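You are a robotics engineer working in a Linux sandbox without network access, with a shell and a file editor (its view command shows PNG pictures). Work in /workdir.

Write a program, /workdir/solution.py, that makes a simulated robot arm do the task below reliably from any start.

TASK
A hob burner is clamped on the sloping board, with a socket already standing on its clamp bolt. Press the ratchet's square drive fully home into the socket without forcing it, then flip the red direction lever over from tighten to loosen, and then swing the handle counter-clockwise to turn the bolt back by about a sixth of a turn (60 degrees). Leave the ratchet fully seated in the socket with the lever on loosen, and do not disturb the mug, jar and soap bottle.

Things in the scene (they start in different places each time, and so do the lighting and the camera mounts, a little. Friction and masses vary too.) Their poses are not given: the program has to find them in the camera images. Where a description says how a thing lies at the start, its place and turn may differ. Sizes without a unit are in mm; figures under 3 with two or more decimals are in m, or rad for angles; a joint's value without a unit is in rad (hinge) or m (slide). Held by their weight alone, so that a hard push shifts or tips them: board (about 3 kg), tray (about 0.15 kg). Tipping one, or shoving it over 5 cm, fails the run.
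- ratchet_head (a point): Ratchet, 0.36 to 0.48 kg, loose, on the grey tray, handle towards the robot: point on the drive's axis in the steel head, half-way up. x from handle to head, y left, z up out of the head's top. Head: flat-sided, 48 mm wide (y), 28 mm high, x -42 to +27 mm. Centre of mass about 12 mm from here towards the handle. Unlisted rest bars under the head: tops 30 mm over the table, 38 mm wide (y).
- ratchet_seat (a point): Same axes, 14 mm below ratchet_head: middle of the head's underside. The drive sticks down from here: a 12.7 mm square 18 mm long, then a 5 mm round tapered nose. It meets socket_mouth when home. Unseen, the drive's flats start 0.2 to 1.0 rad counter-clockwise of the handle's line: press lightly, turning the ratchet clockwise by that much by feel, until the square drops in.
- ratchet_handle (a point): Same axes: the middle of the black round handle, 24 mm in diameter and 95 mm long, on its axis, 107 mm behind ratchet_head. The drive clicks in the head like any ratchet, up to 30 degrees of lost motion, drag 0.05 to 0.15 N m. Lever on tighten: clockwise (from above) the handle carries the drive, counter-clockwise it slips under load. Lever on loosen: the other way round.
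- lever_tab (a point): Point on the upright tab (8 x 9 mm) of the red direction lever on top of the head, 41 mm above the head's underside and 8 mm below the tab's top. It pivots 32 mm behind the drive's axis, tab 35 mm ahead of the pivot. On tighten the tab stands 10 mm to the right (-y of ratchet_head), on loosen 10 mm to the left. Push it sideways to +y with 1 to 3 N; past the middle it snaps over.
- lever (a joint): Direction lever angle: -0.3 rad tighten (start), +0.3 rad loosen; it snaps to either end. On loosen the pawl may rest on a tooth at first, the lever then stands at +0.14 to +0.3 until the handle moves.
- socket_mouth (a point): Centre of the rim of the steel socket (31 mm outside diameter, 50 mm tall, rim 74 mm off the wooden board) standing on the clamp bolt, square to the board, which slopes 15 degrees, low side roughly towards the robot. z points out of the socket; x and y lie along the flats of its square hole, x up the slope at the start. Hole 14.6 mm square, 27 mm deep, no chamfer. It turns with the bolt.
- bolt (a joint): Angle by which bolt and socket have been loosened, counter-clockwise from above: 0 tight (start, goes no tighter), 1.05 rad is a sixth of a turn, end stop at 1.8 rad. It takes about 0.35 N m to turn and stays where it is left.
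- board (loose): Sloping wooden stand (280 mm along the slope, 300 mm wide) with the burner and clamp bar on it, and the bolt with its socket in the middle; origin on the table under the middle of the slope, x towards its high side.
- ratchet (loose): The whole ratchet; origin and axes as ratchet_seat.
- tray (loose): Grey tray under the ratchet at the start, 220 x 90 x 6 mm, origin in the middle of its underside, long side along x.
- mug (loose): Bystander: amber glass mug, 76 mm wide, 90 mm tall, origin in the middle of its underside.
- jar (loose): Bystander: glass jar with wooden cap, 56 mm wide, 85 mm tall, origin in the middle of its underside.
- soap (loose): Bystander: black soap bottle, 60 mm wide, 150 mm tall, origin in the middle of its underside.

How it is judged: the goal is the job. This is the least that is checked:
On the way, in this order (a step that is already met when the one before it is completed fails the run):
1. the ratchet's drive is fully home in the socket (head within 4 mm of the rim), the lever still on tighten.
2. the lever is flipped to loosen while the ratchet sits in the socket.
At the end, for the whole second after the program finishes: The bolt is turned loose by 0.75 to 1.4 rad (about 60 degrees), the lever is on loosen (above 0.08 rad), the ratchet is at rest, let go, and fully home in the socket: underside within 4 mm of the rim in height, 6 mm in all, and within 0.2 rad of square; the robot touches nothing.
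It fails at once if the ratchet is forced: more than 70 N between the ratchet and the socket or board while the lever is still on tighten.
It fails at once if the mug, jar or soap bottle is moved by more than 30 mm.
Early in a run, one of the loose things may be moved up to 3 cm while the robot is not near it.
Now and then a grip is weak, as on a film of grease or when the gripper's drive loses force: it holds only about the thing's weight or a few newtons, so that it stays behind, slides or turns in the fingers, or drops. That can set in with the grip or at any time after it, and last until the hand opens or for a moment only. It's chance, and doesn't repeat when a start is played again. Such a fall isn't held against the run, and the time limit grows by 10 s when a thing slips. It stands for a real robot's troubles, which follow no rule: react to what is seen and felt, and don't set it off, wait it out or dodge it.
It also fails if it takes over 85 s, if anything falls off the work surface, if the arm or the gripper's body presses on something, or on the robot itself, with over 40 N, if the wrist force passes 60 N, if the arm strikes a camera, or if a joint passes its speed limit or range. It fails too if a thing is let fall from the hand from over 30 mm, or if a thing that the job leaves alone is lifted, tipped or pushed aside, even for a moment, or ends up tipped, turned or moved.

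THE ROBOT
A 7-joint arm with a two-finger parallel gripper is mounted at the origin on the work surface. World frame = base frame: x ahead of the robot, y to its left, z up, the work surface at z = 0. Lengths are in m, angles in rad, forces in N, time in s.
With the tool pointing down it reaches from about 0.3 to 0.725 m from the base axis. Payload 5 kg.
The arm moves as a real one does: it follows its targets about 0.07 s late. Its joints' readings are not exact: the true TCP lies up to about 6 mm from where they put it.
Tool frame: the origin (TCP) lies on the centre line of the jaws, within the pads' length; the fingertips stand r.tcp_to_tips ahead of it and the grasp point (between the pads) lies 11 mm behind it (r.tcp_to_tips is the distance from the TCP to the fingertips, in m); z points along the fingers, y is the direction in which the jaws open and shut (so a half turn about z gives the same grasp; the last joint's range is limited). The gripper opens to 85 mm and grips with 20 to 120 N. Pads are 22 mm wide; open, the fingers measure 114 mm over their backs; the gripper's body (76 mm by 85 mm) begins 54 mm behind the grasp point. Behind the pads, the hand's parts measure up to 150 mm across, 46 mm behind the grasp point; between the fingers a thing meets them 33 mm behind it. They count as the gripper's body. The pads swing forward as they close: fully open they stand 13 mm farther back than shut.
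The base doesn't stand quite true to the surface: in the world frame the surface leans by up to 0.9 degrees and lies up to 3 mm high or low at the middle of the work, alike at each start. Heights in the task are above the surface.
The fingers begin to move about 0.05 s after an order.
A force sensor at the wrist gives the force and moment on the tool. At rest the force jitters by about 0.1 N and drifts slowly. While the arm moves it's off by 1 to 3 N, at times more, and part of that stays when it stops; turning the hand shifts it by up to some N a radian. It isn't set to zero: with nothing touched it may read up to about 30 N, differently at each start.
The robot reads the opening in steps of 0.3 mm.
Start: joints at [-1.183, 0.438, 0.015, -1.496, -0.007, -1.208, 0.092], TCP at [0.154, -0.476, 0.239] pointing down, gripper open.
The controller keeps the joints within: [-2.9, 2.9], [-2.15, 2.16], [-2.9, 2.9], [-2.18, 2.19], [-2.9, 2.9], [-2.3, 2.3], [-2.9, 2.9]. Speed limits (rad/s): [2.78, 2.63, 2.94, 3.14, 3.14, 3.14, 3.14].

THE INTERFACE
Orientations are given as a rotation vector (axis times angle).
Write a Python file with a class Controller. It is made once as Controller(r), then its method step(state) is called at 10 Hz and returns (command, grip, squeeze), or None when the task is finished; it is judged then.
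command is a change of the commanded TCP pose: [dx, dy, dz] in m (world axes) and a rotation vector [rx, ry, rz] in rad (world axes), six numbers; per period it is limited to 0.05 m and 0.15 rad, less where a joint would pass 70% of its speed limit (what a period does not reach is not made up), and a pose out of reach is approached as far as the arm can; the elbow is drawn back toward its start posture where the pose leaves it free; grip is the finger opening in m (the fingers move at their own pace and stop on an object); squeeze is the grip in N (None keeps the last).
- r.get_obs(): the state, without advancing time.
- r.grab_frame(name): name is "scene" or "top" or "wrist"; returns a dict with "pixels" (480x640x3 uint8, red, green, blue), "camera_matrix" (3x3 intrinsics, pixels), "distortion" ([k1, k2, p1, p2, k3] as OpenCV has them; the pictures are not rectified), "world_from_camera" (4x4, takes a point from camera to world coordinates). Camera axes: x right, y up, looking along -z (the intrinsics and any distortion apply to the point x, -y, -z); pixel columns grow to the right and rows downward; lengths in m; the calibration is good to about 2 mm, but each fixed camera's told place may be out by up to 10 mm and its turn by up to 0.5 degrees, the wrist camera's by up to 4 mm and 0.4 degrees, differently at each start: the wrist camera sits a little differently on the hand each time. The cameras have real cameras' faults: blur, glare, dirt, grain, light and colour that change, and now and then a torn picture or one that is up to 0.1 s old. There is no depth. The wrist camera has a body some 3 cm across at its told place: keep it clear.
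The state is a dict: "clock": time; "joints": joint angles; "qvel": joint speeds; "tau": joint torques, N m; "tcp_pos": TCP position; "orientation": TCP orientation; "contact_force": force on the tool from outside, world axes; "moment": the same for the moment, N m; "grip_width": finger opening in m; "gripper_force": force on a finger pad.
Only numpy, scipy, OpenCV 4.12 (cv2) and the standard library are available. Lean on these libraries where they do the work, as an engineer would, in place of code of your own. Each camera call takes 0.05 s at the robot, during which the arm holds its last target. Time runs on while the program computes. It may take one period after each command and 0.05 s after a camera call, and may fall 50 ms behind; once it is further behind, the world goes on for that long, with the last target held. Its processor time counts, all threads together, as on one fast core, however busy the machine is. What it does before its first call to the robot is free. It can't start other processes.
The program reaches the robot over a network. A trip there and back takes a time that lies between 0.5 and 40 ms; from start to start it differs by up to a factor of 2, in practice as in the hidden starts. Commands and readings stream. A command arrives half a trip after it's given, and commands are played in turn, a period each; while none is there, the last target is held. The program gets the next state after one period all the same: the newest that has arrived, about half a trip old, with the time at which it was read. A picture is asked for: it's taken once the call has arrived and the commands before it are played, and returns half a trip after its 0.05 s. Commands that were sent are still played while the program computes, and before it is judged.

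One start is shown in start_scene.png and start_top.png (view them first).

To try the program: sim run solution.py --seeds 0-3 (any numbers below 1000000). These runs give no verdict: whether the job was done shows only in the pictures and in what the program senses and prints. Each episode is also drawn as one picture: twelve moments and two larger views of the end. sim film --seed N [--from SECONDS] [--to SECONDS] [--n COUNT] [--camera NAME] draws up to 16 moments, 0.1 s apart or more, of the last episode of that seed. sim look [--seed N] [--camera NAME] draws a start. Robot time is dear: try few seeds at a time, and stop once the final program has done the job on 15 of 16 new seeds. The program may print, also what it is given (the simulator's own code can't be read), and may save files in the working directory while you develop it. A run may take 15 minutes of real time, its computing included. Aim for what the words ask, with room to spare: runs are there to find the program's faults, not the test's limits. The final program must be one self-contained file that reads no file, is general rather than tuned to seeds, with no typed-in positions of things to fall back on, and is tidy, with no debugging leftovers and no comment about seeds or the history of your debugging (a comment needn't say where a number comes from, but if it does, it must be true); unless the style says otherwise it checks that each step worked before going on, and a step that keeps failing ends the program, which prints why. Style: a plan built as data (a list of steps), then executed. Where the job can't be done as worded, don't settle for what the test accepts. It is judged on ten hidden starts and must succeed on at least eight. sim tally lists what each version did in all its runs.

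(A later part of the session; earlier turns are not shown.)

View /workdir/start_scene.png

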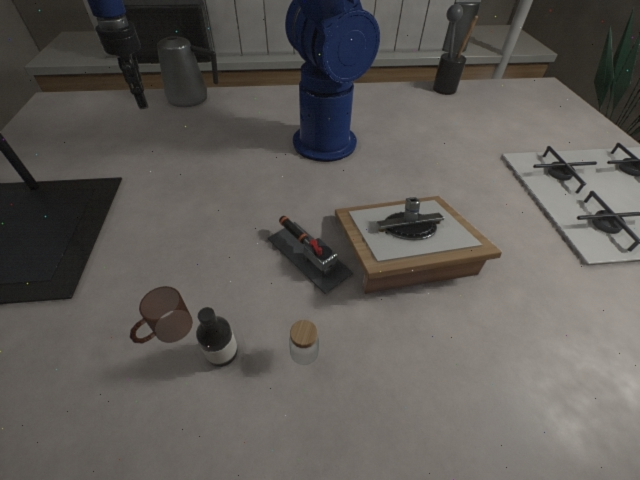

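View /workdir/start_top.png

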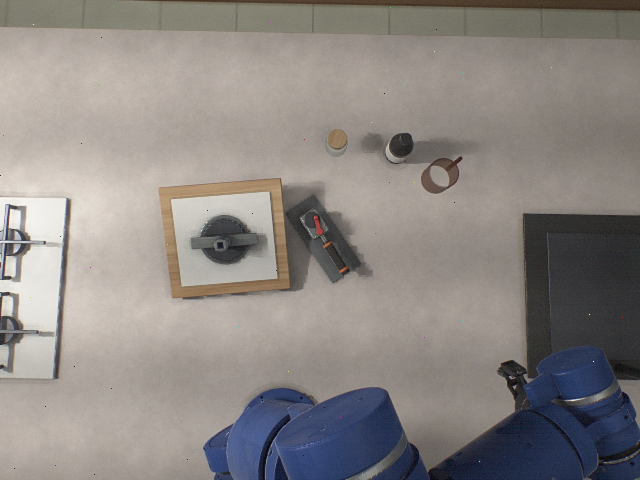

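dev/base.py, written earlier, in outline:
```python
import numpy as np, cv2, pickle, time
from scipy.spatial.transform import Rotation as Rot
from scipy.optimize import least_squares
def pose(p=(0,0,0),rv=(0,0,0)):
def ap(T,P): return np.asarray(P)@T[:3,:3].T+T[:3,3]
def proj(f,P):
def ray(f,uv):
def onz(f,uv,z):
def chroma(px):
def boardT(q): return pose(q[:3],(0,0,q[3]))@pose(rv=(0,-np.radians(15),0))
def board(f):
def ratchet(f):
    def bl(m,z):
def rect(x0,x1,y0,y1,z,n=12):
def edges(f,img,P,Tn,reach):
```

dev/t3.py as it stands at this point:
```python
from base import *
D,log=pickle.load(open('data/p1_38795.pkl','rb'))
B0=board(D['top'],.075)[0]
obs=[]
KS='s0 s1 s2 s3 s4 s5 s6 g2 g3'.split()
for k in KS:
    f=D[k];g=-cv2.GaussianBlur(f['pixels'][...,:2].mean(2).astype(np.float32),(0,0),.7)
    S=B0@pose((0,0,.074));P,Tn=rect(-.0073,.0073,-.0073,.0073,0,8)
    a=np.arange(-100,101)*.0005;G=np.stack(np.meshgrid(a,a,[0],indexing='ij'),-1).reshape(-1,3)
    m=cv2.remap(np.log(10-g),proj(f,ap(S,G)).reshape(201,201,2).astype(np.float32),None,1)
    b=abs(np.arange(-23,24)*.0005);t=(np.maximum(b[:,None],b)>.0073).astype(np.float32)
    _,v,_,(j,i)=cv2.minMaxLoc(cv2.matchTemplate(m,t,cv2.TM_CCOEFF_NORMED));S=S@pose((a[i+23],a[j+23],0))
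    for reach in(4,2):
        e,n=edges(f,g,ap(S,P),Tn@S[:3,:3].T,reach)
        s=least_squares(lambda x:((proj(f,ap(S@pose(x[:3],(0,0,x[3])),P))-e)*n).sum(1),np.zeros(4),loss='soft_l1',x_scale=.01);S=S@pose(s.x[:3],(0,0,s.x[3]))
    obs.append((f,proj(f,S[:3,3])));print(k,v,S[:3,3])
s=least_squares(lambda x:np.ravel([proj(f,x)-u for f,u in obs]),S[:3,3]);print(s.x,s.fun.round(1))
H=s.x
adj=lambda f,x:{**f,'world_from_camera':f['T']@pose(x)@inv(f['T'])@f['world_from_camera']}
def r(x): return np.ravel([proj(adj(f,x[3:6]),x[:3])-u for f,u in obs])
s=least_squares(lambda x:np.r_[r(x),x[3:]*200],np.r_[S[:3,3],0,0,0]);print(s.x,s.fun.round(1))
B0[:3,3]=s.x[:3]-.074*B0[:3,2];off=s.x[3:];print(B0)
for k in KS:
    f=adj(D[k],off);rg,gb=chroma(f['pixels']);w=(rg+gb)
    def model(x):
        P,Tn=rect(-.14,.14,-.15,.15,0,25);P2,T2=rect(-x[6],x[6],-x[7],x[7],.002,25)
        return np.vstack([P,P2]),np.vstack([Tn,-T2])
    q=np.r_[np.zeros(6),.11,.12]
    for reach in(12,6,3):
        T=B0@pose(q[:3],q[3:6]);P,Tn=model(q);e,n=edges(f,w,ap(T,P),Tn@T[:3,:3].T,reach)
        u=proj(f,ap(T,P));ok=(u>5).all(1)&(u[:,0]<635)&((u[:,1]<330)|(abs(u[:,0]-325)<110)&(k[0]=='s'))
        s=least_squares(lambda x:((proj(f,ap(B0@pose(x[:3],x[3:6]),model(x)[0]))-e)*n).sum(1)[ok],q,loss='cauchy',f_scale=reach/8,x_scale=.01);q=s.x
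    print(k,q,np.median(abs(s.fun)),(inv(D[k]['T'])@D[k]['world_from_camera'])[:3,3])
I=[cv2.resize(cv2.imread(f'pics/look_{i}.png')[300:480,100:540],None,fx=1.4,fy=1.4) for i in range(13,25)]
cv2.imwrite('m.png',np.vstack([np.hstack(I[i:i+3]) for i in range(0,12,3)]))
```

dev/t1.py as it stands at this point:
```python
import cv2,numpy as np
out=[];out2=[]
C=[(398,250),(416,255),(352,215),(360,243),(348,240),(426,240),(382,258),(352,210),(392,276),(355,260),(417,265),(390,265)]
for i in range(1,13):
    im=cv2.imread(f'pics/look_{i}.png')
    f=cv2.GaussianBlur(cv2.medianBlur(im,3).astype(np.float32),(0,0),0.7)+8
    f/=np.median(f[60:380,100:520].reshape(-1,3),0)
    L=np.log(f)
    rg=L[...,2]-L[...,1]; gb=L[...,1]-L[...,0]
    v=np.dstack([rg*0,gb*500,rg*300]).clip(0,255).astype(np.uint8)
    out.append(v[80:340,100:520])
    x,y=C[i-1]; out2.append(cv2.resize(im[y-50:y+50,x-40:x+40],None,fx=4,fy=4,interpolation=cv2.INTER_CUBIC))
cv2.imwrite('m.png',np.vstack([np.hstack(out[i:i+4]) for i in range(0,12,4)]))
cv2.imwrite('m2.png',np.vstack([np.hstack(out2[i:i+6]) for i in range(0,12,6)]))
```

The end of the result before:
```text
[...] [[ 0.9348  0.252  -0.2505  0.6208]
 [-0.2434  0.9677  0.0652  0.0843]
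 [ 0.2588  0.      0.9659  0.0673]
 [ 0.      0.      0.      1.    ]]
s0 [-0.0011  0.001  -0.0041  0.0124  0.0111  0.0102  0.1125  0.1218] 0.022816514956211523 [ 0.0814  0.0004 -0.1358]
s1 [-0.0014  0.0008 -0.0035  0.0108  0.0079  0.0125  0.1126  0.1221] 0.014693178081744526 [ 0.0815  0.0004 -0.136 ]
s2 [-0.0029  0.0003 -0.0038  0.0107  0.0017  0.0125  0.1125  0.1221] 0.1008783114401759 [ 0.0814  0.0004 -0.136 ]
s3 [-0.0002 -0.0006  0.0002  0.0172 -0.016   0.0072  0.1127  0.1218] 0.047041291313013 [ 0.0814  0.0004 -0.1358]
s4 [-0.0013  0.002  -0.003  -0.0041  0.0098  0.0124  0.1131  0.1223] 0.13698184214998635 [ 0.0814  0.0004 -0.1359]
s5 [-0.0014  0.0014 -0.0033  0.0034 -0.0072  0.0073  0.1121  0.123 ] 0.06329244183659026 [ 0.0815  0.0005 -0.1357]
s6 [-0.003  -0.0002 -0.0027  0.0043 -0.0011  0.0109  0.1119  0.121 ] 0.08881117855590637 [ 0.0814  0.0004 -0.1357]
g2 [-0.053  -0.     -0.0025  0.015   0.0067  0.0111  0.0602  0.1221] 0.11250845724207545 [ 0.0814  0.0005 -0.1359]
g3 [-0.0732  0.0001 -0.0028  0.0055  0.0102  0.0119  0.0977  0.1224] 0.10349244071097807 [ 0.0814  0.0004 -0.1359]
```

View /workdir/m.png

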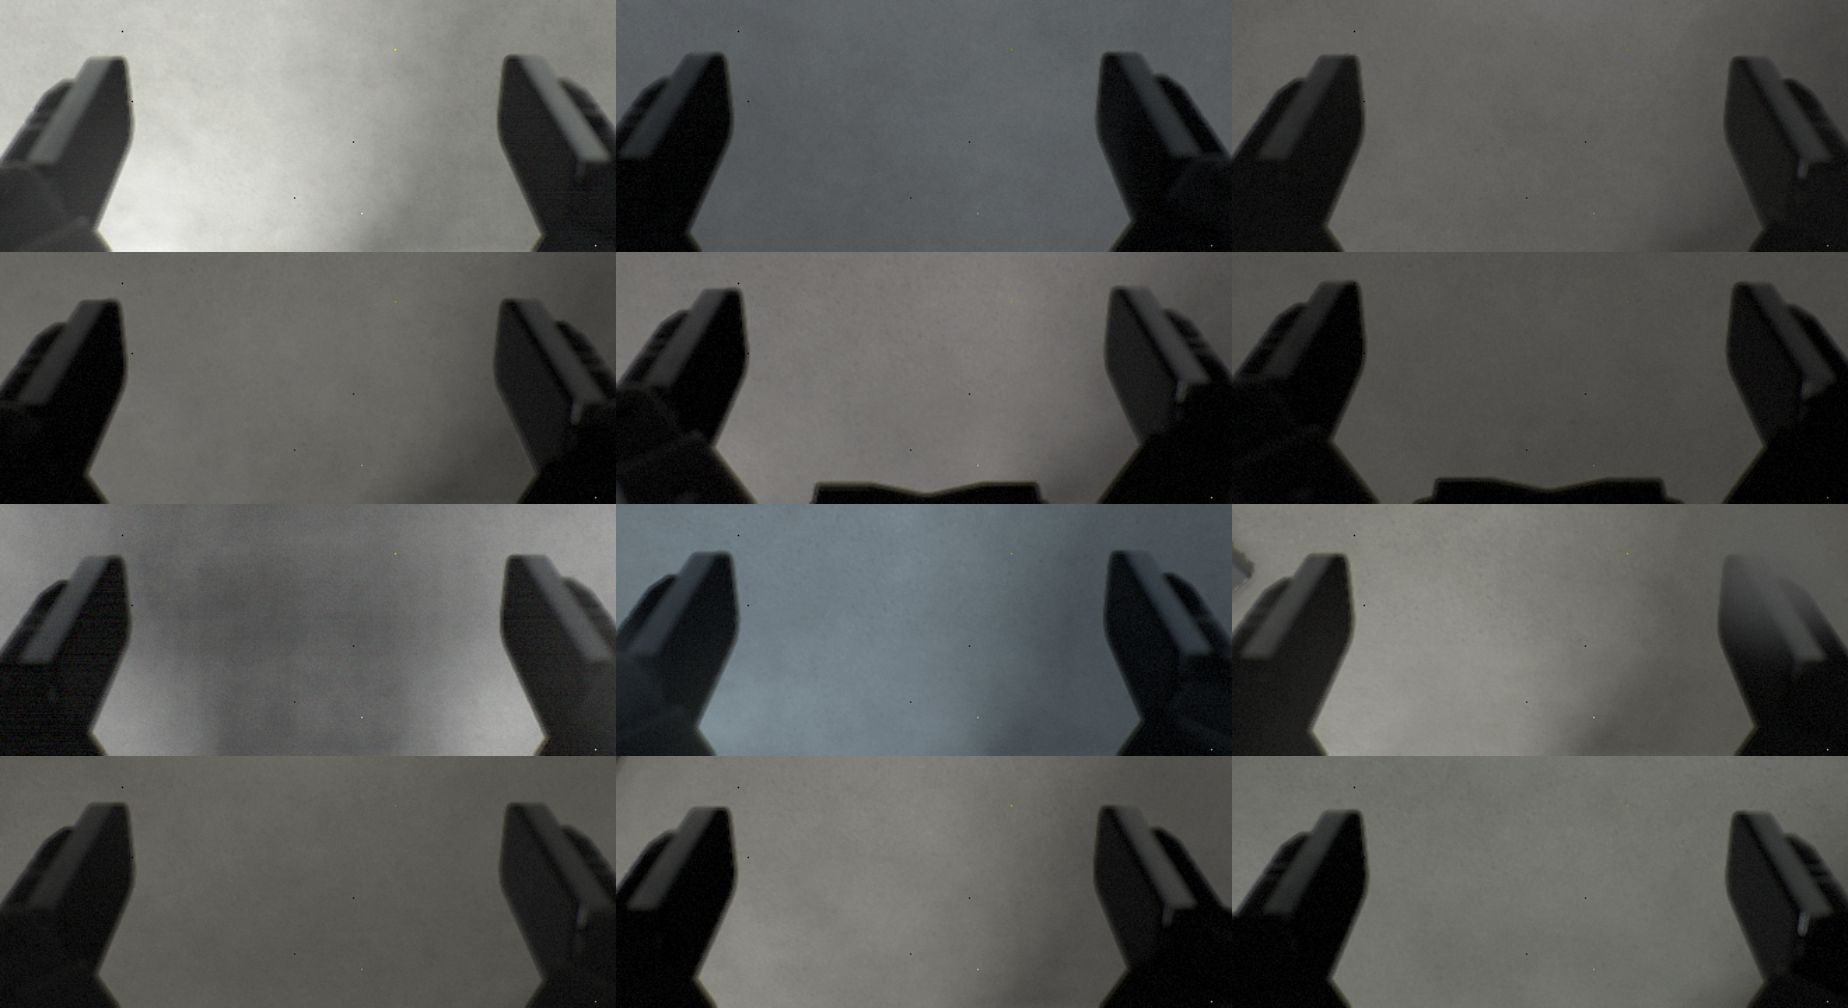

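```bash
cd /workdir; cat > dev/t4.py <<'E'
from base import *
D,log=pickle.load(open('data/p1_38795.pkl','rb'))
adj=lambda f,x:{**f,'world_from_camera':f['T']@pose(x)@inv(f['T'])@f['world_from_camera']}
KS='r0 r1 r2 r3 r4 r5'.split()
F=[adj(D[k],[.0016,-.0011,0]) for k in KS]
R0=ratchet(F[0])[0]
def circ(cx,z,r,a): return np.c_[cx+r*np.cos(a),r*np.sin(a),z+0*a],np.c_[-np.sin(a),np.cos(a),0*a]
def ring(x,r,sg,z):
    a=np.linspace(-.9,.9,8);return np.c_[x+0*a,r*np.sin(a),z+r*np.cos(a)],sg*np.c_[0*a,np.cos(a),-np.sin(a)]
def model(g):
    L=[circ(0,.0285,g[0],np.linspace(-1.2,2.9,40)),circ(g[1],g[2],g[3],np.linspace(1.7,4.6,16)),ring(g[4]+g[6],g[7],1,g[8]),ring(g[4]-g[6],g[7],-1,g[8]),ring(g[5]+g[6],g[7],1,g[8]),ring(g[5]-g[6],g[7],-1,g[8])]
    return np.vstack([l[0] for l in L]),np.vstack([l[1] for l in L])
g0=np.array([.021,-.032,.034,.0075,-.069,-.145,.003,.0125,.014])
x=np.r_[np.zeros(6),g0,np.zeros(18)]
PT=lambda x,i:R0@pose(x[:3]+x[15+3*i:18+3*i],x[3:6])
for reach in(12,8,5,3,3):
    E=[]
    for i,f in enumerate(F):
        p=cv2.GaussianBlur(f['pixels'].astype(np.float32),(0,0),.8);P,Tn=model(x[6:15]);T=PT(x,i)
        e1,n=edges(f,-p[...,1],ap(T,P),Tn@T[:3,:3].T,reach);e2,_=edges(f,p[...,0]-p[...,2],ap(T,P),Tn@T[:3,:3].T,reach)
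        e1[40:]=e2[40:];E.append((e1,n,proj(f,ap(T,P))[:,1]<470))
    s=least_squares(lambda x:np.concatenate([((proj(f,ap(PT(x,i),model(x[6:15])[0]))-E[i][0])*E[i][1]).sum(1)[E[i][2]] for i,f in enumerate(F)]+[(x[6:15]-g0)*[1,1,1,1,1,1,1,1e3,1e3]]+[x[15:]*500]*4),x,loss='soft_l1',f_scale=.5,x_scale=.01);x=s.x
print(x[:6],x[6:15]*1e3,x[15:].reshape(-1,3)*1e3,np.median(abs(s.fun)))
I=[]
for i,f in enumerate(F):
    T=PT(x,i);c=proj(f,ap(T,[-.025,0,.03]))[0].astype(int)-[100,130];c[1]=min(c[1],220)
    im=cv2.resize(f['pixels'][c[1]:c[1]+260,c[0]:c[0]+200,::-1],None,fx=3,fy=3,interpolation=cv2.INTER_CUBIC)
    L=pose((-.032,0,0),(0,0,-.3))
    tab=ap(L,[[.035+a,b,z] for a in(-.0045,.0045) for b in(-.004,.004) for z in(.034,.049)])
    for u in proj(f,ap(T,np.vstack([model(x[6:15])[0],tab,rect(-.042,.027,-.024,.024,.025)[0]]))):cv2.circle(im,tuple(((u-c+.5)*3).astype(int)),1,(0,255,0),-1)
    I.append(im)
cv2.imwrite('m.png',np.vstack([np.hstack(I[:3]),np.hstack(I[3:])]))
E
python3 dev/t4.py
```

View /workdir/m.png

```text
[ 0.0027 -0.0008 -0.0016  0.0036  0.0228  0.0016] [  20.8909  -34.9561   32.6785    8.1466  -71.937  -145.3852    3.4043   11.5356   13.5481] [[-0.661   0.2784 -0.1956]
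 [ 0.2099  0.2352 -0.422 ]
 [-0.5274  0.2258  0.2342]
 [-0.0657  0.073  -0.3045]
 [ 0.3147 -0.3362  0.5074]
 [ 0.7082 -0.5347  0.1952]] 0.09757965920405576
```

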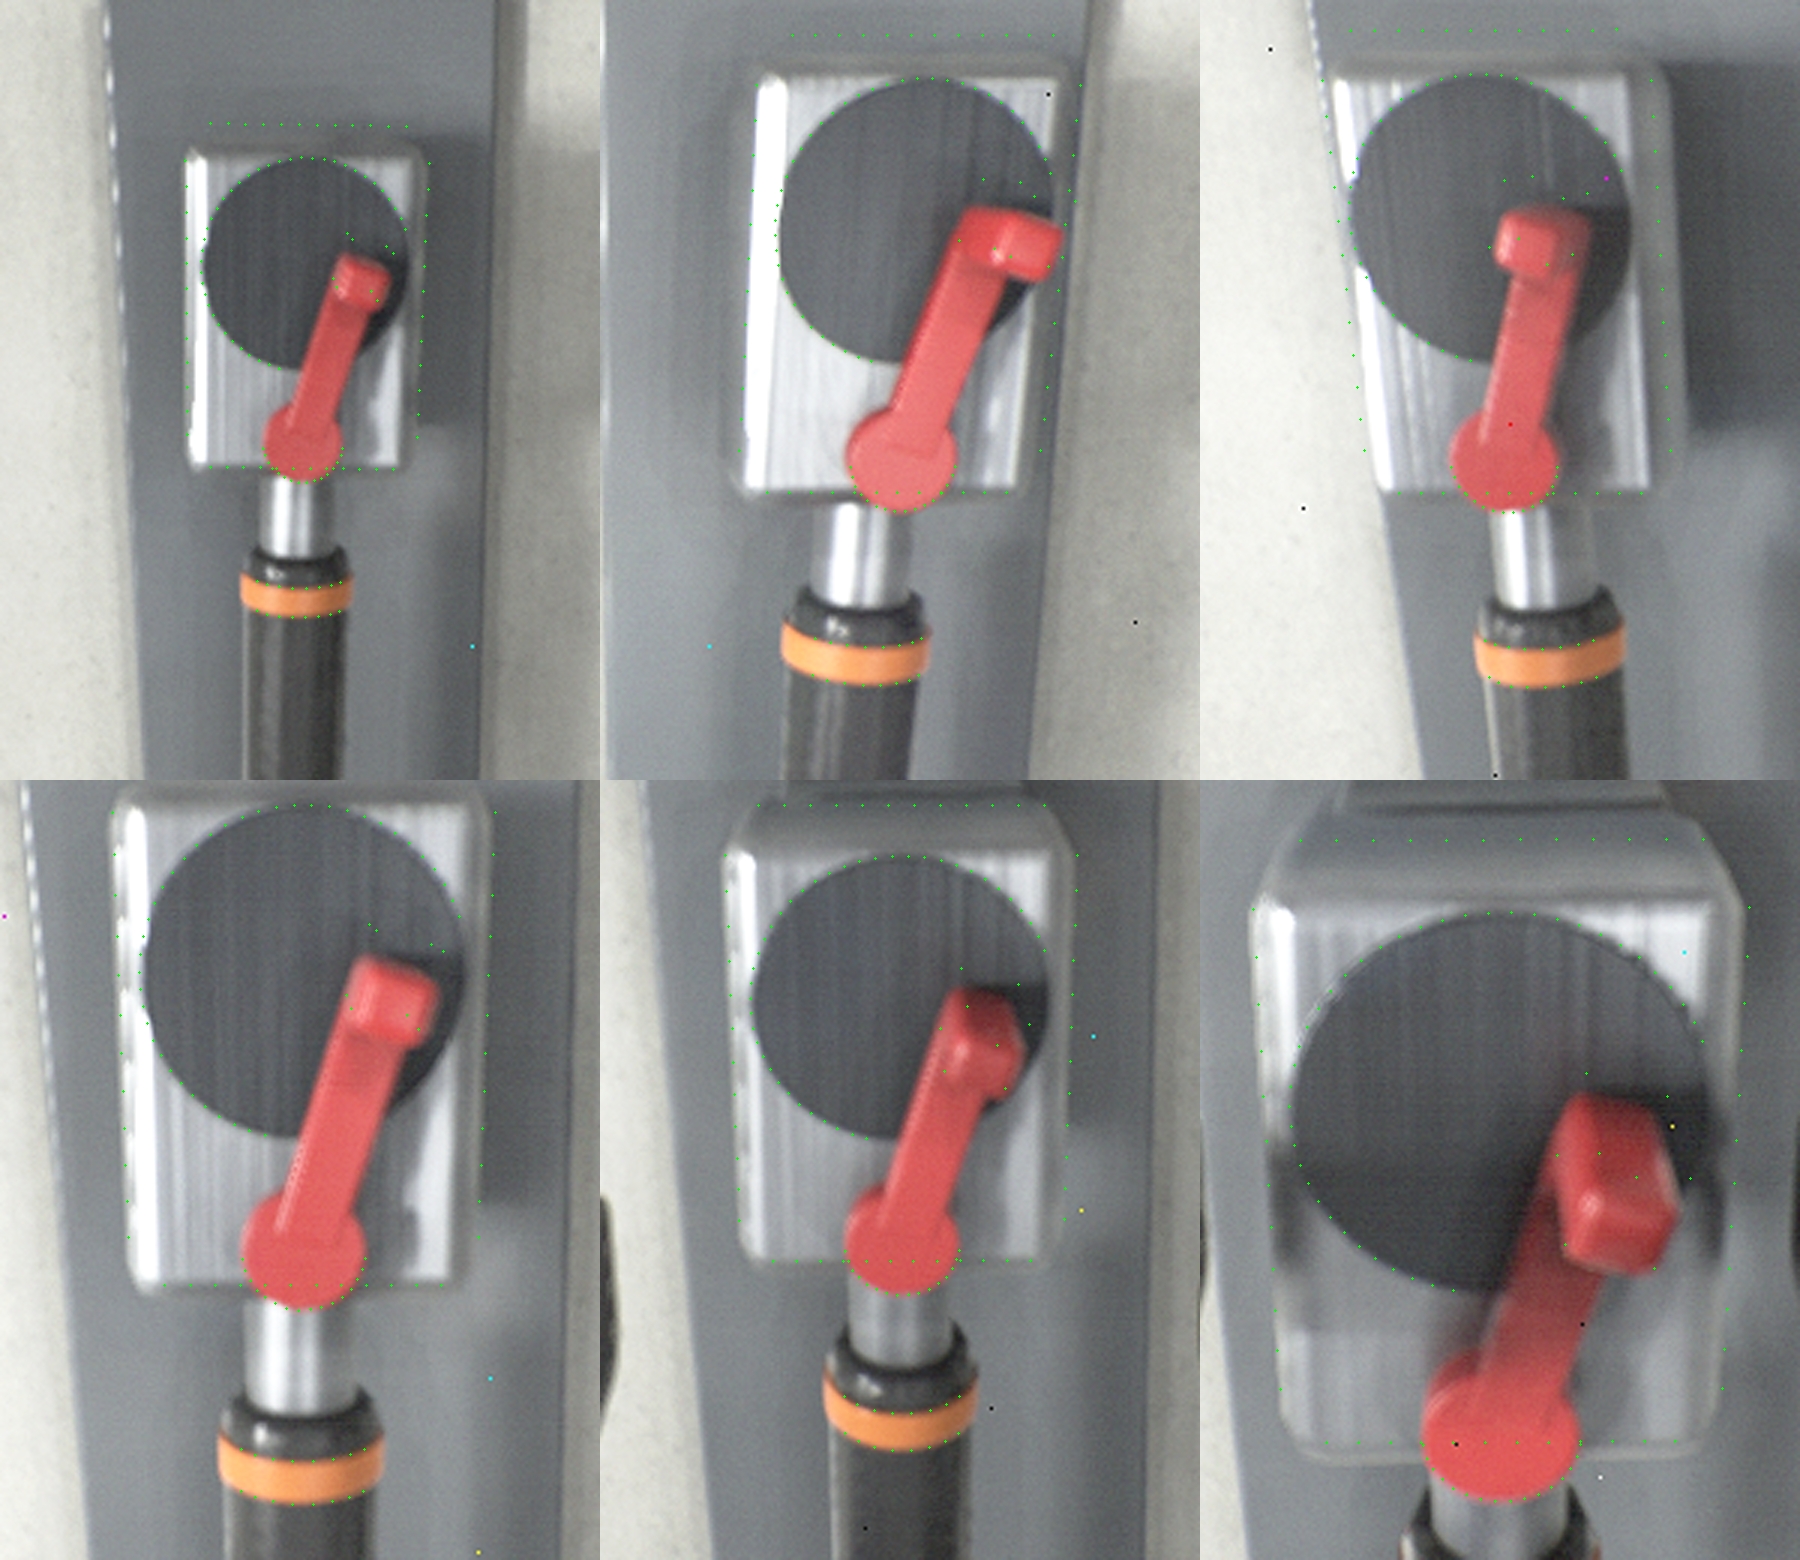

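```bash
cd /workdir; cat > dev/vision.py <<'E'
"""Seat a ratchet in a socket, flip its lever to loosen and turn the bolt back by 60 degrees.

The top camera finds the things roughly, the wrist camera measures them, and the wrist's force
sensor guides every contact. PLAN, at the end of the file, lists the steps.
Units are m, rad, N and s. Poses are 4x4 matrices; the ratchet's frame is that of ratchet_seat.
"""
from collections import Counter, namedtuple
from itertools import permutations, product

import cv2
import numpy as np
from numpy.linalg import inv, norm
from scipy.optimize import least_squares
from scipy.spatial.transform import Rotation

# Board and socket.
SLOPE = np.radians(15)
BOARD_HALF = (0.140, 0.150)
BOARD_HEIGHT = 0.066        # of the middle of the slope
PLATE_HALF = (0.1122, 0.1220)
PLATE_THICKNESS = 0.002
RIM_HEIGHT = 0.074
HOLE_HALF = 0.0073

# Ratchet.
REST_HEIGHT = 0.030
HEAD_WIDTH = 0.048
SQUARE_LENGTH = 0.018
DRIVE_LENGTH = 0.023
DISC_X, DISC_Z, DISC_RADIUS = 0.003, 0.0285, 0.0209     # dark cover on top of the head
PIVOT_X, HUB_RADIUS, HUB_TOP = -0.032, 0.008, 0.033
RING_X, RING_HALF, RING_RADIUS = (-0.069, -0.1425), 0.0034, 0.0125   # orange rings on the handle
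HANDLE_Z = 0.014
TIGHTEN, LOOSEN = -0.3, 0.3


class StepFailed(Exception):
    """A step's check failed. `resume` names the step to go on from, if not the plan's own."""

    def __init__(self, reason, resume=None):
        super().__init__(reason)
        self.resume = resume


# ---------------------------------------------------------------- geometry

def pose(position=(0, 0, 0), rotvec=(0, 0, 0)):
    matrix = np.eye(4)
    matrix[:3, :3] = cv2.Rodrigues(np.array(rotvec, float))[0]
    matrix[:3, 3] = position
    return matrix


def apply(matrix, points):
    return np.asarray(points) @ matrix[:3, :3].T + matrix[:3, 3]


def difference(a, b):
    """Shift and turn, in the parent's axes, that take pose b to pose a."""
    turn = Rotation.from_matrix(a[:3, :3] @ b[:3, :3].T).as_rotvec()
    return np.r_[a[:3, 3] - b[:3, 3], turn]


def nudged(matrix, change):
    """The inverse of difference()."""
    result = pose(matrix[:3, 3] + change[:3], change[3:])
    result[:3, :3] = result[:3, :3] @ matrix[:3, :3]
    return result


def unit(vectors):
    return vectors / norm(vectors, axis=-1, keepdims=True)


def yaw_of(matrix):
    return np.arctan2(matrix[1, 0], matrix[0, 0])


def tilt_of(matrix):
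    return np.arccos(np.clip(matrix[2, 2], -1, 1))


def rectangle(half_x, half_y, z, count):
    """Points and counter-clockwise tangents along a level rectangle."""
    corners = np.array([[-half_x, -half_y, z], [half_x, -half_y, z],
                        [half_x, half_y, z], [-half_x, half_y, z]])
    sides = np.roll(corners, -1, 0) - corners
    points = corners[:, None] + np.linspace(0.12, 0.88, count)[:, None] * sides[:, None]
    return points.reshape(-1, 3), np.repeat(unit(sides), count, 0)


def circle(x, z, radius, count):
    """Points and counter-clockwise tangents along a level circle."""
    a = np.linspace(0, 2 * np.pi, count, endpoint=False)
    return (np.c_[x + radius * np.cos(a), radius * np.sin(a), np.full(count, z)],
            np.c_[-np.sin(a), np.cos(a), np.zeros(count)])


# ---------------------------------------------------------------- vision

class View:
    """One picture with its calibration."""

    def __init__(self, frame):
        self.matrix = np.asarray(frame["camera_matrix"], float)
        self.distortion = np.asarray(frame["distortion"], float)
        self.camera = np.asarray(frame["world_from_camera"]) @ np.diag([1.0, -1, -1, 1])
        self.from_world = inv(self.camera)
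        pixels = cv2.medianBlur(np.ascontiguousarray(frame["pixels"]), 3).astype(np.float32)
        self.red, self.green, self.blue = cv2.split(cv2.GaussianBlur(pixels, (0, 0), 0.7) + 8)

    def chroma(self):
        """Log red/green and log green/blue, less the colour of the light."""
        ratios = np.log(self.red / self.green), np.log(self.green / self.blue)
        return [ratio - np.median(ratio[::4, ::4]) for ratio in ratios]

    def project(self, points):
        local = apply(self.from_world, points).reshape(-1, 3)
        zero = np.zeros(3)
        return cv2.projectPoints(local, zero, zero, self.matrix, self.distortion)[0][:, 0]

    def rays(self, pixels):
        pixels = np.array(pixels, float).reshape(-1, 1, 2)
        flat = cv2.undistortPoints(pixels, self.matrix, self.distortion)[:, 0]
        return unit(np.c_[flat, np.ones(len(flat))] @ self.camera[:3, :3].T)

    def at_height(self, pixels, z):
        eye, rays = self.camera[:3, 3], self.rays(pixels)
        return eye + rays * (z - eye[2]) / rays[:, 2:]

    def rectify(self, image, plane, cell, half):
        """The image laid on the xy plane of a pose: columns along x, rows along y."""
        grid = np.array([[cell, 0, -half * cell], [0, cell, -half * cell], [0, 0, 1]])
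        homography = (self.from_world @ plane)[:3][:, [0, 1, 3]] @ grid
        maps = cv2.initUndistortRectifyMap(self.matrix, self.distortion, inv(homography), np.eye(3),
                                           (2 * half + 1,) * 2, cv2.CV_32FC1)
        return cv2.remap(image, *maps, cv2.INTER_LINEAR, borderMode=cv2.BORDER_REPLICATE)

    def find_edges(self, image, frame, outline, reach, contrast):
        """Search across an outline for where the image falls from inside to outside.

        Returns the edge pixels, the outward normals and which edges were found.
        """
        points, tangents = outline
        start = self.project(apply(frame, points))
        along = unit(self.project(apply(frame, points + 1e-4 * tangents)) - start)
        normals = np.c_[-along[:, 1], along[:, 0]]
        steps = np.arange(-reach - 1, reach + 1.01, 0.25)
        lines = start[:, None] + steps[:, None] * normals[:, None]
        profile = np.mean([cv2.remap(image, (lines + side * along[:, None]).astype(np.float32), None,
                                     cv2.INTER_LINEAR, borderMode=cv2.BORDER_REPLICATE)
                           for side in (-1.5, 0, 1.5)], axis=0)
        fall = profile[:, :-8] - profile[:, 8:]
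        best = fall.argmax(1)
        found = ((fall.max(1) > contrast) & (best > 0) & (best < fall.shape[1] - 1)
                 & (start > 3).all(1) & (start < np.array(image.shape[::-1]) - 4).all(1))
        return start + steps[4:-4][best][:, None] * normals, normals, found


def solve(residuals, start, reach):
    """Robust fit to edges that were sought within `reach` pixels."""
    return least_squares(residuals, start, loss="cauchy", f_scale=max(0.5, reach / 5),
                         x_scale="jac", max_nfev=10, ftol=1e-4).x


def fit_board(view, socket, reaches, use_hole):
    """Refine the socket's pose on the edges of the wood and, if asked, of the socket's hole.

    Returns the pose and the share of the last outline (plate or hole) that fits.
    """
    wood = sum(view.chroma())
    plate, plate_tangents = rectangle(*PLATE_HALF, PLATE_THICKNESS - RIM_HEIGHT, 20)
    parts = [(wood, rectangle(*BOARD_HALF, -RIM_HEIGHT, 20), 0.03),
             (wood, (plate, -plate_tangents), 0.03)]
    if use_hole:
        parts.append((-view.red, rectangle(HOLE_HALF, HOLE_HALF, 0, 15), 3))
    points = np.vstack([outline[0] for _, outline, _ in parts])
    for reach in reaches:
        edges, normals, found = map(np.concatenate, zip(*[
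            view.find_edges(image, socket, outline, reach, contrast)
            for image, outline, contrast in parts]))

        def moved(q):
            return nudged(socket, np.r_[q[:3], 0, 0, q[3]])

        def errors(q):
            return ((view.project(apply(moved(q), points)) - edges) * normals).sum(1)

        q = solve(lambda q: np.r_[errors(q)[found], 20 * q], np.zeros(4), reach)
        fits = found & (abs(errors(q)) < 1.5)
        socket = moved(q)
    return socket, fits[-len(parts[-1][1][0]):].mean()


def find_board(view):
    """The socket's pose, from the wooden frame in a picture of the whole table."""
    cell, half, size = 0.005, 130, 45
    plane = pose(view.at_height(view.matrix[:2, 2], BOARD_HEIGHT)[0])
    wood = view.rectify(sum(view.chroma()).clip(0, 0.3), plane, cell, half)
    x, y = np.meshgrid(*[np.arange(-size, size + 1) * cell] * 2)
    matches = []
    for yaw in np.arange(-0.7, 0.71, 0.07):
        outside = np.maximum(abs(x * np.cos(yaw) + y * np.sin(yaw)) - BOARD_HALF[0] * np.cos(SLOPE),
                             abs(y * np.cos(yaw) - x * np.sin(yaw)) - BOARD_HALF[1])
        frame = ((outside < 0) & (outside > PLATE_HALF[0] - BOARD_HALF[0])).astype(np.float32)
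        _, score, _, place = cv2.minMaxLoc(cv2.matchTemplate(wood, frame, cv2.TM_CCOEFF))
        matches.append((score, place, yaw))
    _, place, yaw = max(matches)
    board = plane @ pose(np.r_[(np.array(place) + size - half) * cell, 0], (0, 0, yaw))
    guess = board @ pose(rotvec=(0, -SLOPE, 0)) @ pose((0, 0, RIM_HEIGHT))
    socket, share = fit_board(view, guess, (5, 3), use_hole=False)
    socket[:3, 3] = view.at_height(view.project(socket[:3, 3]), guess[2, 3])[0]
    return socket if share > 0.5 else None


def find_socket(view, guess):
    """The socket's pose from close by: a dark square in a bright rim, amid the wooden frame."""
    cell, half, size = 0.0005, 150, 23
    image = view.rectify(np.log(view.red), guess, cell, half)
    distance = abs(np.arange(-size, size + 1)) * cell
    rim = (np.maximum.outer(distance, distance) > HOLE_HALF).astype(np.float32)
    scores = cv2.matchTemplate(image, rim, cv2.TM_CCOEFF_NORMED)
    scores *= cv2.matchTemplate(image, rim, cv2.TM_CCOEFF) > 0.02 * rim.size
    for _ in range(3):
        place = cv2.minMaxLoc(scores)[3]
        candidate = guess @ pose(np.r_[(np.array(place) + size - half) * cell, 0])
        socket, frame_share = fit_board(view, candidate, (16, 6), use_hole=False)
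        socket, hole_share = fit_board(view, socket, (8, 4, 3), use_hole=True)
        if frame_share > 0.2 and hole_share > 0.6:
            return socket
        cv2.circle(scores, place, size, -1, -1)
    return None


def ratchet_outlines(view, ratchet, lever):
    """The outlines that show in a view: the disc's, the rings' and the lever's."""
    eye = apply(inv(ratchet), view.camera[:3, 3])
    hinge = pose((PIVOT_X, 0, 0), (0, 0, lever))
    rounding = 0.001
    hub = np.vstack([circle(0, z, HUB_RADIUS - rounding, 20)[0] for z in (0.030, HUB_TOP - rounding)])
    arm = list(product((0, 0.0380), (-0.003, 0.003), (0.030, 0.033)))
    tab = list(product((0.0317, 0.0383), (-0.003, 0.003), (0.034, 0.0475)))
    solids = [apply(hinge, corners) for corners in (hub, arm, tab)]
    shadows = [view.project(apply(ratchet, solid)).astype(np.float32) for solid in solids]
    orders = [cv2.convexHull(shadow, clockwise=True, returnPoints=False)[:, 0] for shadow in shadows]
    hulls = [shadow[order] for shadow, order in zip(shadows, orders)]

    def clear_of(points, tangents, covers, margin):
        keep = [all(cv2.pointPolygonTest(cover, tuple(pixel), True) < -margin for cover in covers)
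                for pixel in view.project(apply(ratchet, points))]
        return points[keep], tangents[keep]

    rounding_pixels = rounding * view.matrix[0, 0] / norm(eye)
    lever_parts = []
    for i, (solid, order, hull) in enumerate(zip(solids, orders, hulls)):
        corners = solid[np.r_[order, order[0]]]
        length = np.r_[0, np.cumsum(norm(np.roll(hull, -1, 0) - hull, axis=1))]
        at = (np.arange(24) + 0.5) / 24 * length[-1]
        points = np.column_stack([np.interp(at, length, axis) for axis in corners.T])
        tangents = unit(np.diff(corners, axis=0))[np.searchsorted(length, at) - 1]
        points += rounding * unit(np.cross(tangents, eye - points))
        lever_parts.append(clear_of(points, tangents, hulls[:i] + hulls[i + 1:], rounding_pixels))

    ring_parts = []
    a = np.arctan2(eye[1], eye[2] - HANDLE_Z) + np.linspace(-1, 1, 7)
    for x, side in product(RING_X, (-1, 1)):
        ring_parts.append((np.c_[np.full(7, x + side * RING_HALF), RING_RADIUS * np.sin(a),
                                 HANDLE_Z + RING_RADIUS * np.cos(a)],
                           side * np.c_[np.zeros(7), np.cos(a), -np.sin(a)]))
        flank = side * RING_RADIUS * np.array([0, np.cos(a[3]), -np.sin(a[3])])
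        ring_parts.append((flank + [[x + dx, 0, HANDLE_Z] for dx in (-0.001, 0, 0.001)],
                           np.tile([-side, 0.0, 0.0], (3, 1))))
    disc = clear_of(*circle(DISC_X, DISC_Z, DISC_RADIUS, 60), hulls, 3 * rounding_pixels)
    return [disc] + [tuple(map(np.vstack, zip(*parts))) for parts in (ring_parts, lever_parts)]


Sighting = namedtuple("Sighting", "pose lever share")


def fit_ratchet(views, guess, lever, reaches=(14, 8, 4, 3), tilt_doubt=0.03):
    """Fit the ratchet's pose and its lever's angle to the edges in one or more views.

    `tilt_doubt` is how far the guess's tilt may be out. `share` is how much of the outline fits.
    """
    def placed(q):
        return guess @ pose((0, 0, DISC_Z)) @ pose(q[:3], q[3:6]) @ pose((0, 0, -DISC_Z))

    def errors(q, view, outlines, edges, normals, _):
        swing = pose((PIVOT_X, 0, 0), (0, 0, q[6] - lever)) @ pose((-PIVOT_X, 0, 0))
        points = np.vstack([outlines[0][0], outlines[1][0], apply(swing, outlines[2][0])])
        return ((view.project(apply(placed(q), points)) - edges) * normals).sum(1)

    def residuals(q):
        prior = np.tile(q[3:5] * 0.3 / tilt_doubt, 10)
        return np.concatenate([errors(q, *match)[match[-1]] for match in matches] + [prior, 0.1 * q])

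    images = [(-view.green, view.red - view.blue, view.red - view.green) for view in views]
    q = np.r_[np.zeros(6), lever]
    for reach in reaches:
        lever, matches = q[6], []
        for view, channels in zip(views, images):
            outlines = ratchet_outlines(view, placed(q), lever)
            matches.append((view, outlines, *map(np.concatenate, zip(*[
                view.find_edges(image, placed(q), outline, reach, 3)
                for image, outline in zip(channels, outlines)]))))
        q = solve(residuals, q, reach)
    shares = []
    for match in matches:
        fits = match[-1] & (abs(errors(q, *match)) < 1.5)
        disc, _, red = (len(points) for points, _ in match[1])
        shares += [fits[:disc].mean(), fits[-red:].mean()]
    return Sighting(placed(q), q[6], np.mean(shares))


def spot_ratchet(view):
    """Rough pose of the ratchet on its rests, from the red lever and the two orange rings."""
    redness, yellowness = view.chroma()

    def blobs(mask, z):
        _, _, stats, centres = cv2.connectedComponentsWithStats(mask.astype(np.uint8))
        places = view.at_height(centres, REST_HEIGHT + z)
        areas = stats[:, 4] * (norm(places - view.camera[:3, 3], axis=1) / view.matrix[0, 0]) ** 2
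        return [places[i] for i in np.argsort(-areas) if 30e-6 < areas[i] < 1200e-6][:14]

    matches = []
    for strength in (1, 0.6, 0.35):
        levers = blobs((redness > 0.45 * strength) & (yellowness < 0.3 * redness), HUB_TOP)
        rings = blobs((redness > 0.22 * strength) & (yellowness > 0.45 * redness), HANDLE_Z + 0.009)
        for lever, (near, far) in product(levers, permutations(rings, 2)):
            heading = unit(near - far)
            place = (near + far) / 2 - np.mean(RING_X) * heading
            ratchet = pose(np.r_[place[:2], REST_HEIGHT], (0, 0, np.arctan2(heading[1], heading[0])))
            error = (abs(norm(near - far) - (RING_X[0] - RING_X[1]))
                     + norm(apply(ratchet, (-0.017, -0.004, HUB_TOP)) - lever))
            matches.append((error, ratchet))
        if matches and min(error for error, _ in matches) < 0.018:
            return min(matches, key=lambda match: match[0])[1]
    return None

E
cat > dev/t5.py <<'E'
import vision as V, pickle,time
from vision import *
np.set_printoptions(precision=4,suppress=True,linewidth=200)
D,log=pickle.load(open('data/p1_38795.pkl','rb'))
def draw(f,v,s):
    c=v.project(apply(s.pose,[-.025,0,.03]))[0].astype(int)-[100,130];c=np.clip(c,0,[440,220])
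    im=cv2.resize(f['pixels'][c[1]:c[1]+260,c[0]:c[0]+200,::-1],None,fx=3,fy=3,interpolation=cv2.INTER_CUBIC)
    for P,_ in ratchet_outlines(v,s.pose,s.lever):
        for u in v.project(apply(s.pose,P)):cv2.circle(im,tuple(((u-c+.5)*3).astype(int)),2,(0,255,0),-1)
    return im
t=time.time();v=View(D['top']);S=find_board(v);print(S,spot_ratchet(v),time.time()-t)
for i in range(1,13):
    v=View({**D['top'],'pixels':cv2.imread(f'pics/look_{i}.png')[...,::-1]});a=find_board(v);b=spot_ratchet(v);print(a[:3,3],yaw_of(a).round(2),b[:3,3],yaw_of(b).round(2))
for k in 's0 s1 s2 s3 s4 s5 s6 g2 g3'.split():
    t=time.time();s=find_socket(View(D[k]),S);print(k,None if s is None else (s[:3,3],yaw_of(s)),time.time()-t)
R=spot_ratchet(View(D['r0']));I=[]
for k in 'r0 r1 r2 r3 r4 r5 g0 g1 g2 g3'.split():
    if k>'g0' and k<'r':R=D[k]['T']@H
    t=time.time();v=View(D[k]);s=fit_ratchet([v],R,-.3);H=inv(D[k]['T'])@s.pose
    print(k,difference(s.pose,np.eye(4)),H[:3,3],apply(H,[0,0,-.023]),round(s.lever,3),round(s.share,2),round(time.time()-t,2))
    if k in('r1','r4','g3'):I.append(draw(D[k],v,s))
cv2.imwrite('m.png',np.hstack(I))
E
python3 dev/t5.py
```

View /workdir/m.png

```text
[[ 0.9357  0.2484 -0.2507  0.607 ]
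 [-0.2399  0.9687  0.0643  0.1134]
 [ 0.2588  0.      0.9659  0.1375]
 [ 0.      0.      0.      1.    ]] [[ 0.9937 -0.1125  0.      0.5245]
 [ 0.1125  0.9937  0.     -0.2836]
 [ 0.      0.      1.      0.03  ]
 [ 0.      0.      0.      1.    ]] 0.05019211769104004
[0.6069 0.1134 0.1375] -0.25 [ 0.5248 -0.2846  0.03  ] 0.1
[0.6439 0.225  0.1375] 0.23 [ 0.5228 -0.3496  0.03  ] -0.08
[0.6085 0.1324 0.1375] -0.24 [ 0.6265 -0.1714  0.03  ] 0.11
[0.6738 0.052  0.1375] -0.14 [ 0.5464 -0.1812  0.03  ] 0.3
[0.5666 0.2497 0.1375] -0.24 [ 0.5657 -0.1706  0.03  ] 0.01
[0.6018 0.1273 0.1375] -0.11 [ 0.5512 -0.393   0.03  ] -0.44
[0.5762 0.1677 0.1375] -0.08 [ 0.5118 -0.2424  0.03  ] 0.15
[0.5818 0.0865 0.1375] -0.03 [ 0.6344 -0.1659  0.03  ] 0.27
[0.5537 0.2098 0.1375] 0.1 [ 0.4549 -0.3097  0.03  ] -0.6
[0.6758 0.0713 0.1375] 0.15 [ 0.511  -0.1745  0.03  ] 0.24
[0.5927 0.1206 0.1375] -0.22 [ 0.4873 -0.3608  0.03  ] -0.34
[0.6446 0.1309 0.1375] -0.24 [ 0.4922 -0.305   0.03  ] -0.62
s0 (array([0.6007, 0.0893, 0.1336]), np.float64(-0.239988496400659)) 0.023833274841308594
s1 None 0.07451224327087402
s2 (array([0.5997, 0.0884, 0.1336]), np.float64(-0.2324978814861619)) 0.02809309959411621
s3 (array([0.601 , 0.0878, 0.1377]), np.float64(-0.24104260101184288)) 0.025523900985717773
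s4 (array([0.6   , 0.0896, 0.1346]), np.float64(-0.238444865127664)) 0.026504993438720703
s5 (array([0.6014, 0.0914, 0.1349]), np.float64(-0.2413158290674069)) 0.023141145706176758
s6 None 0.07474708557128906
g2 None 0.08414483070373535
g3 None 0.07909893989562988
r0 [ 0.5135 -0.2921  0.0276  0.0151  0.0141  0.1167] [0.0449 0.0054 0.1726] [0.0445 0.0051 0.1956] -0.303 0.93 0.03
r1 [ 0.5146 -0.2924  0.0279  0.0082  0.0104  0.116 ] [0.0591 0.0598 0.1044] [0.0587 0.0596 0.1274] -0.298 0.96 0.03
r2 [ 0.5137 -0.2929  0.0286 -0.0179  0.0104  0.1143] [ 0.0588 -0.0592  0.1012] [ 0.0585 -0.0588  0.1242] -0.302 0.95 0.02
r3 [ 0.5141 -0.2921  0.0276  0.022   0.0151  0.1191] [0.0593 0.0007 0.0727] [0.059  0.0002 0.0957] -0.298 0.76 0.03
r4 [ 0.5148 -0.2924  0.0288  0.0222  0.0063  0.1179] [ 0.01   -0.0001  0.0714] [ 0.0099 -0.0006  0.0944] -0.293 0.88 0.03
r5 [ 0.5139 -0.2926  0.0282  0.027   0.0442  0.1098] [0.0101 0.0008 0.0146] [0.0092 0.0002 0.0376] -0.284 0.87 0.03
g0 [ 0.5138 -0.2937  0.0289  0.0134  0.0484  0.1094] [0.0099 0.0014 0.0154] [0.0088 0.001  0.0384] -0.284 0.79 0.03
g1 [ 0.5145 -0.2936  0.2051  0.0183  0.0441  0.1025] [0.0099 0.0013 0.0157] [0.0088 0.0008 0.0386] -0.291 0.76 0.03
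g2 [ 0.542   0.1259  0.1753 -0.0145 -0.2137 -0.2613] [0.0095 0.0015 0.0161] [0.0084 0.0012 0.039 ] -0.292 0.79 0.03
g3 [ 0.5602  0.1193  0.1618 -0.0113 -0.2145 -0.2664] [0.0095 0.0012 0.0163] [0.0084 0.0007 0.0393] -0.295 0.78 0.03
```

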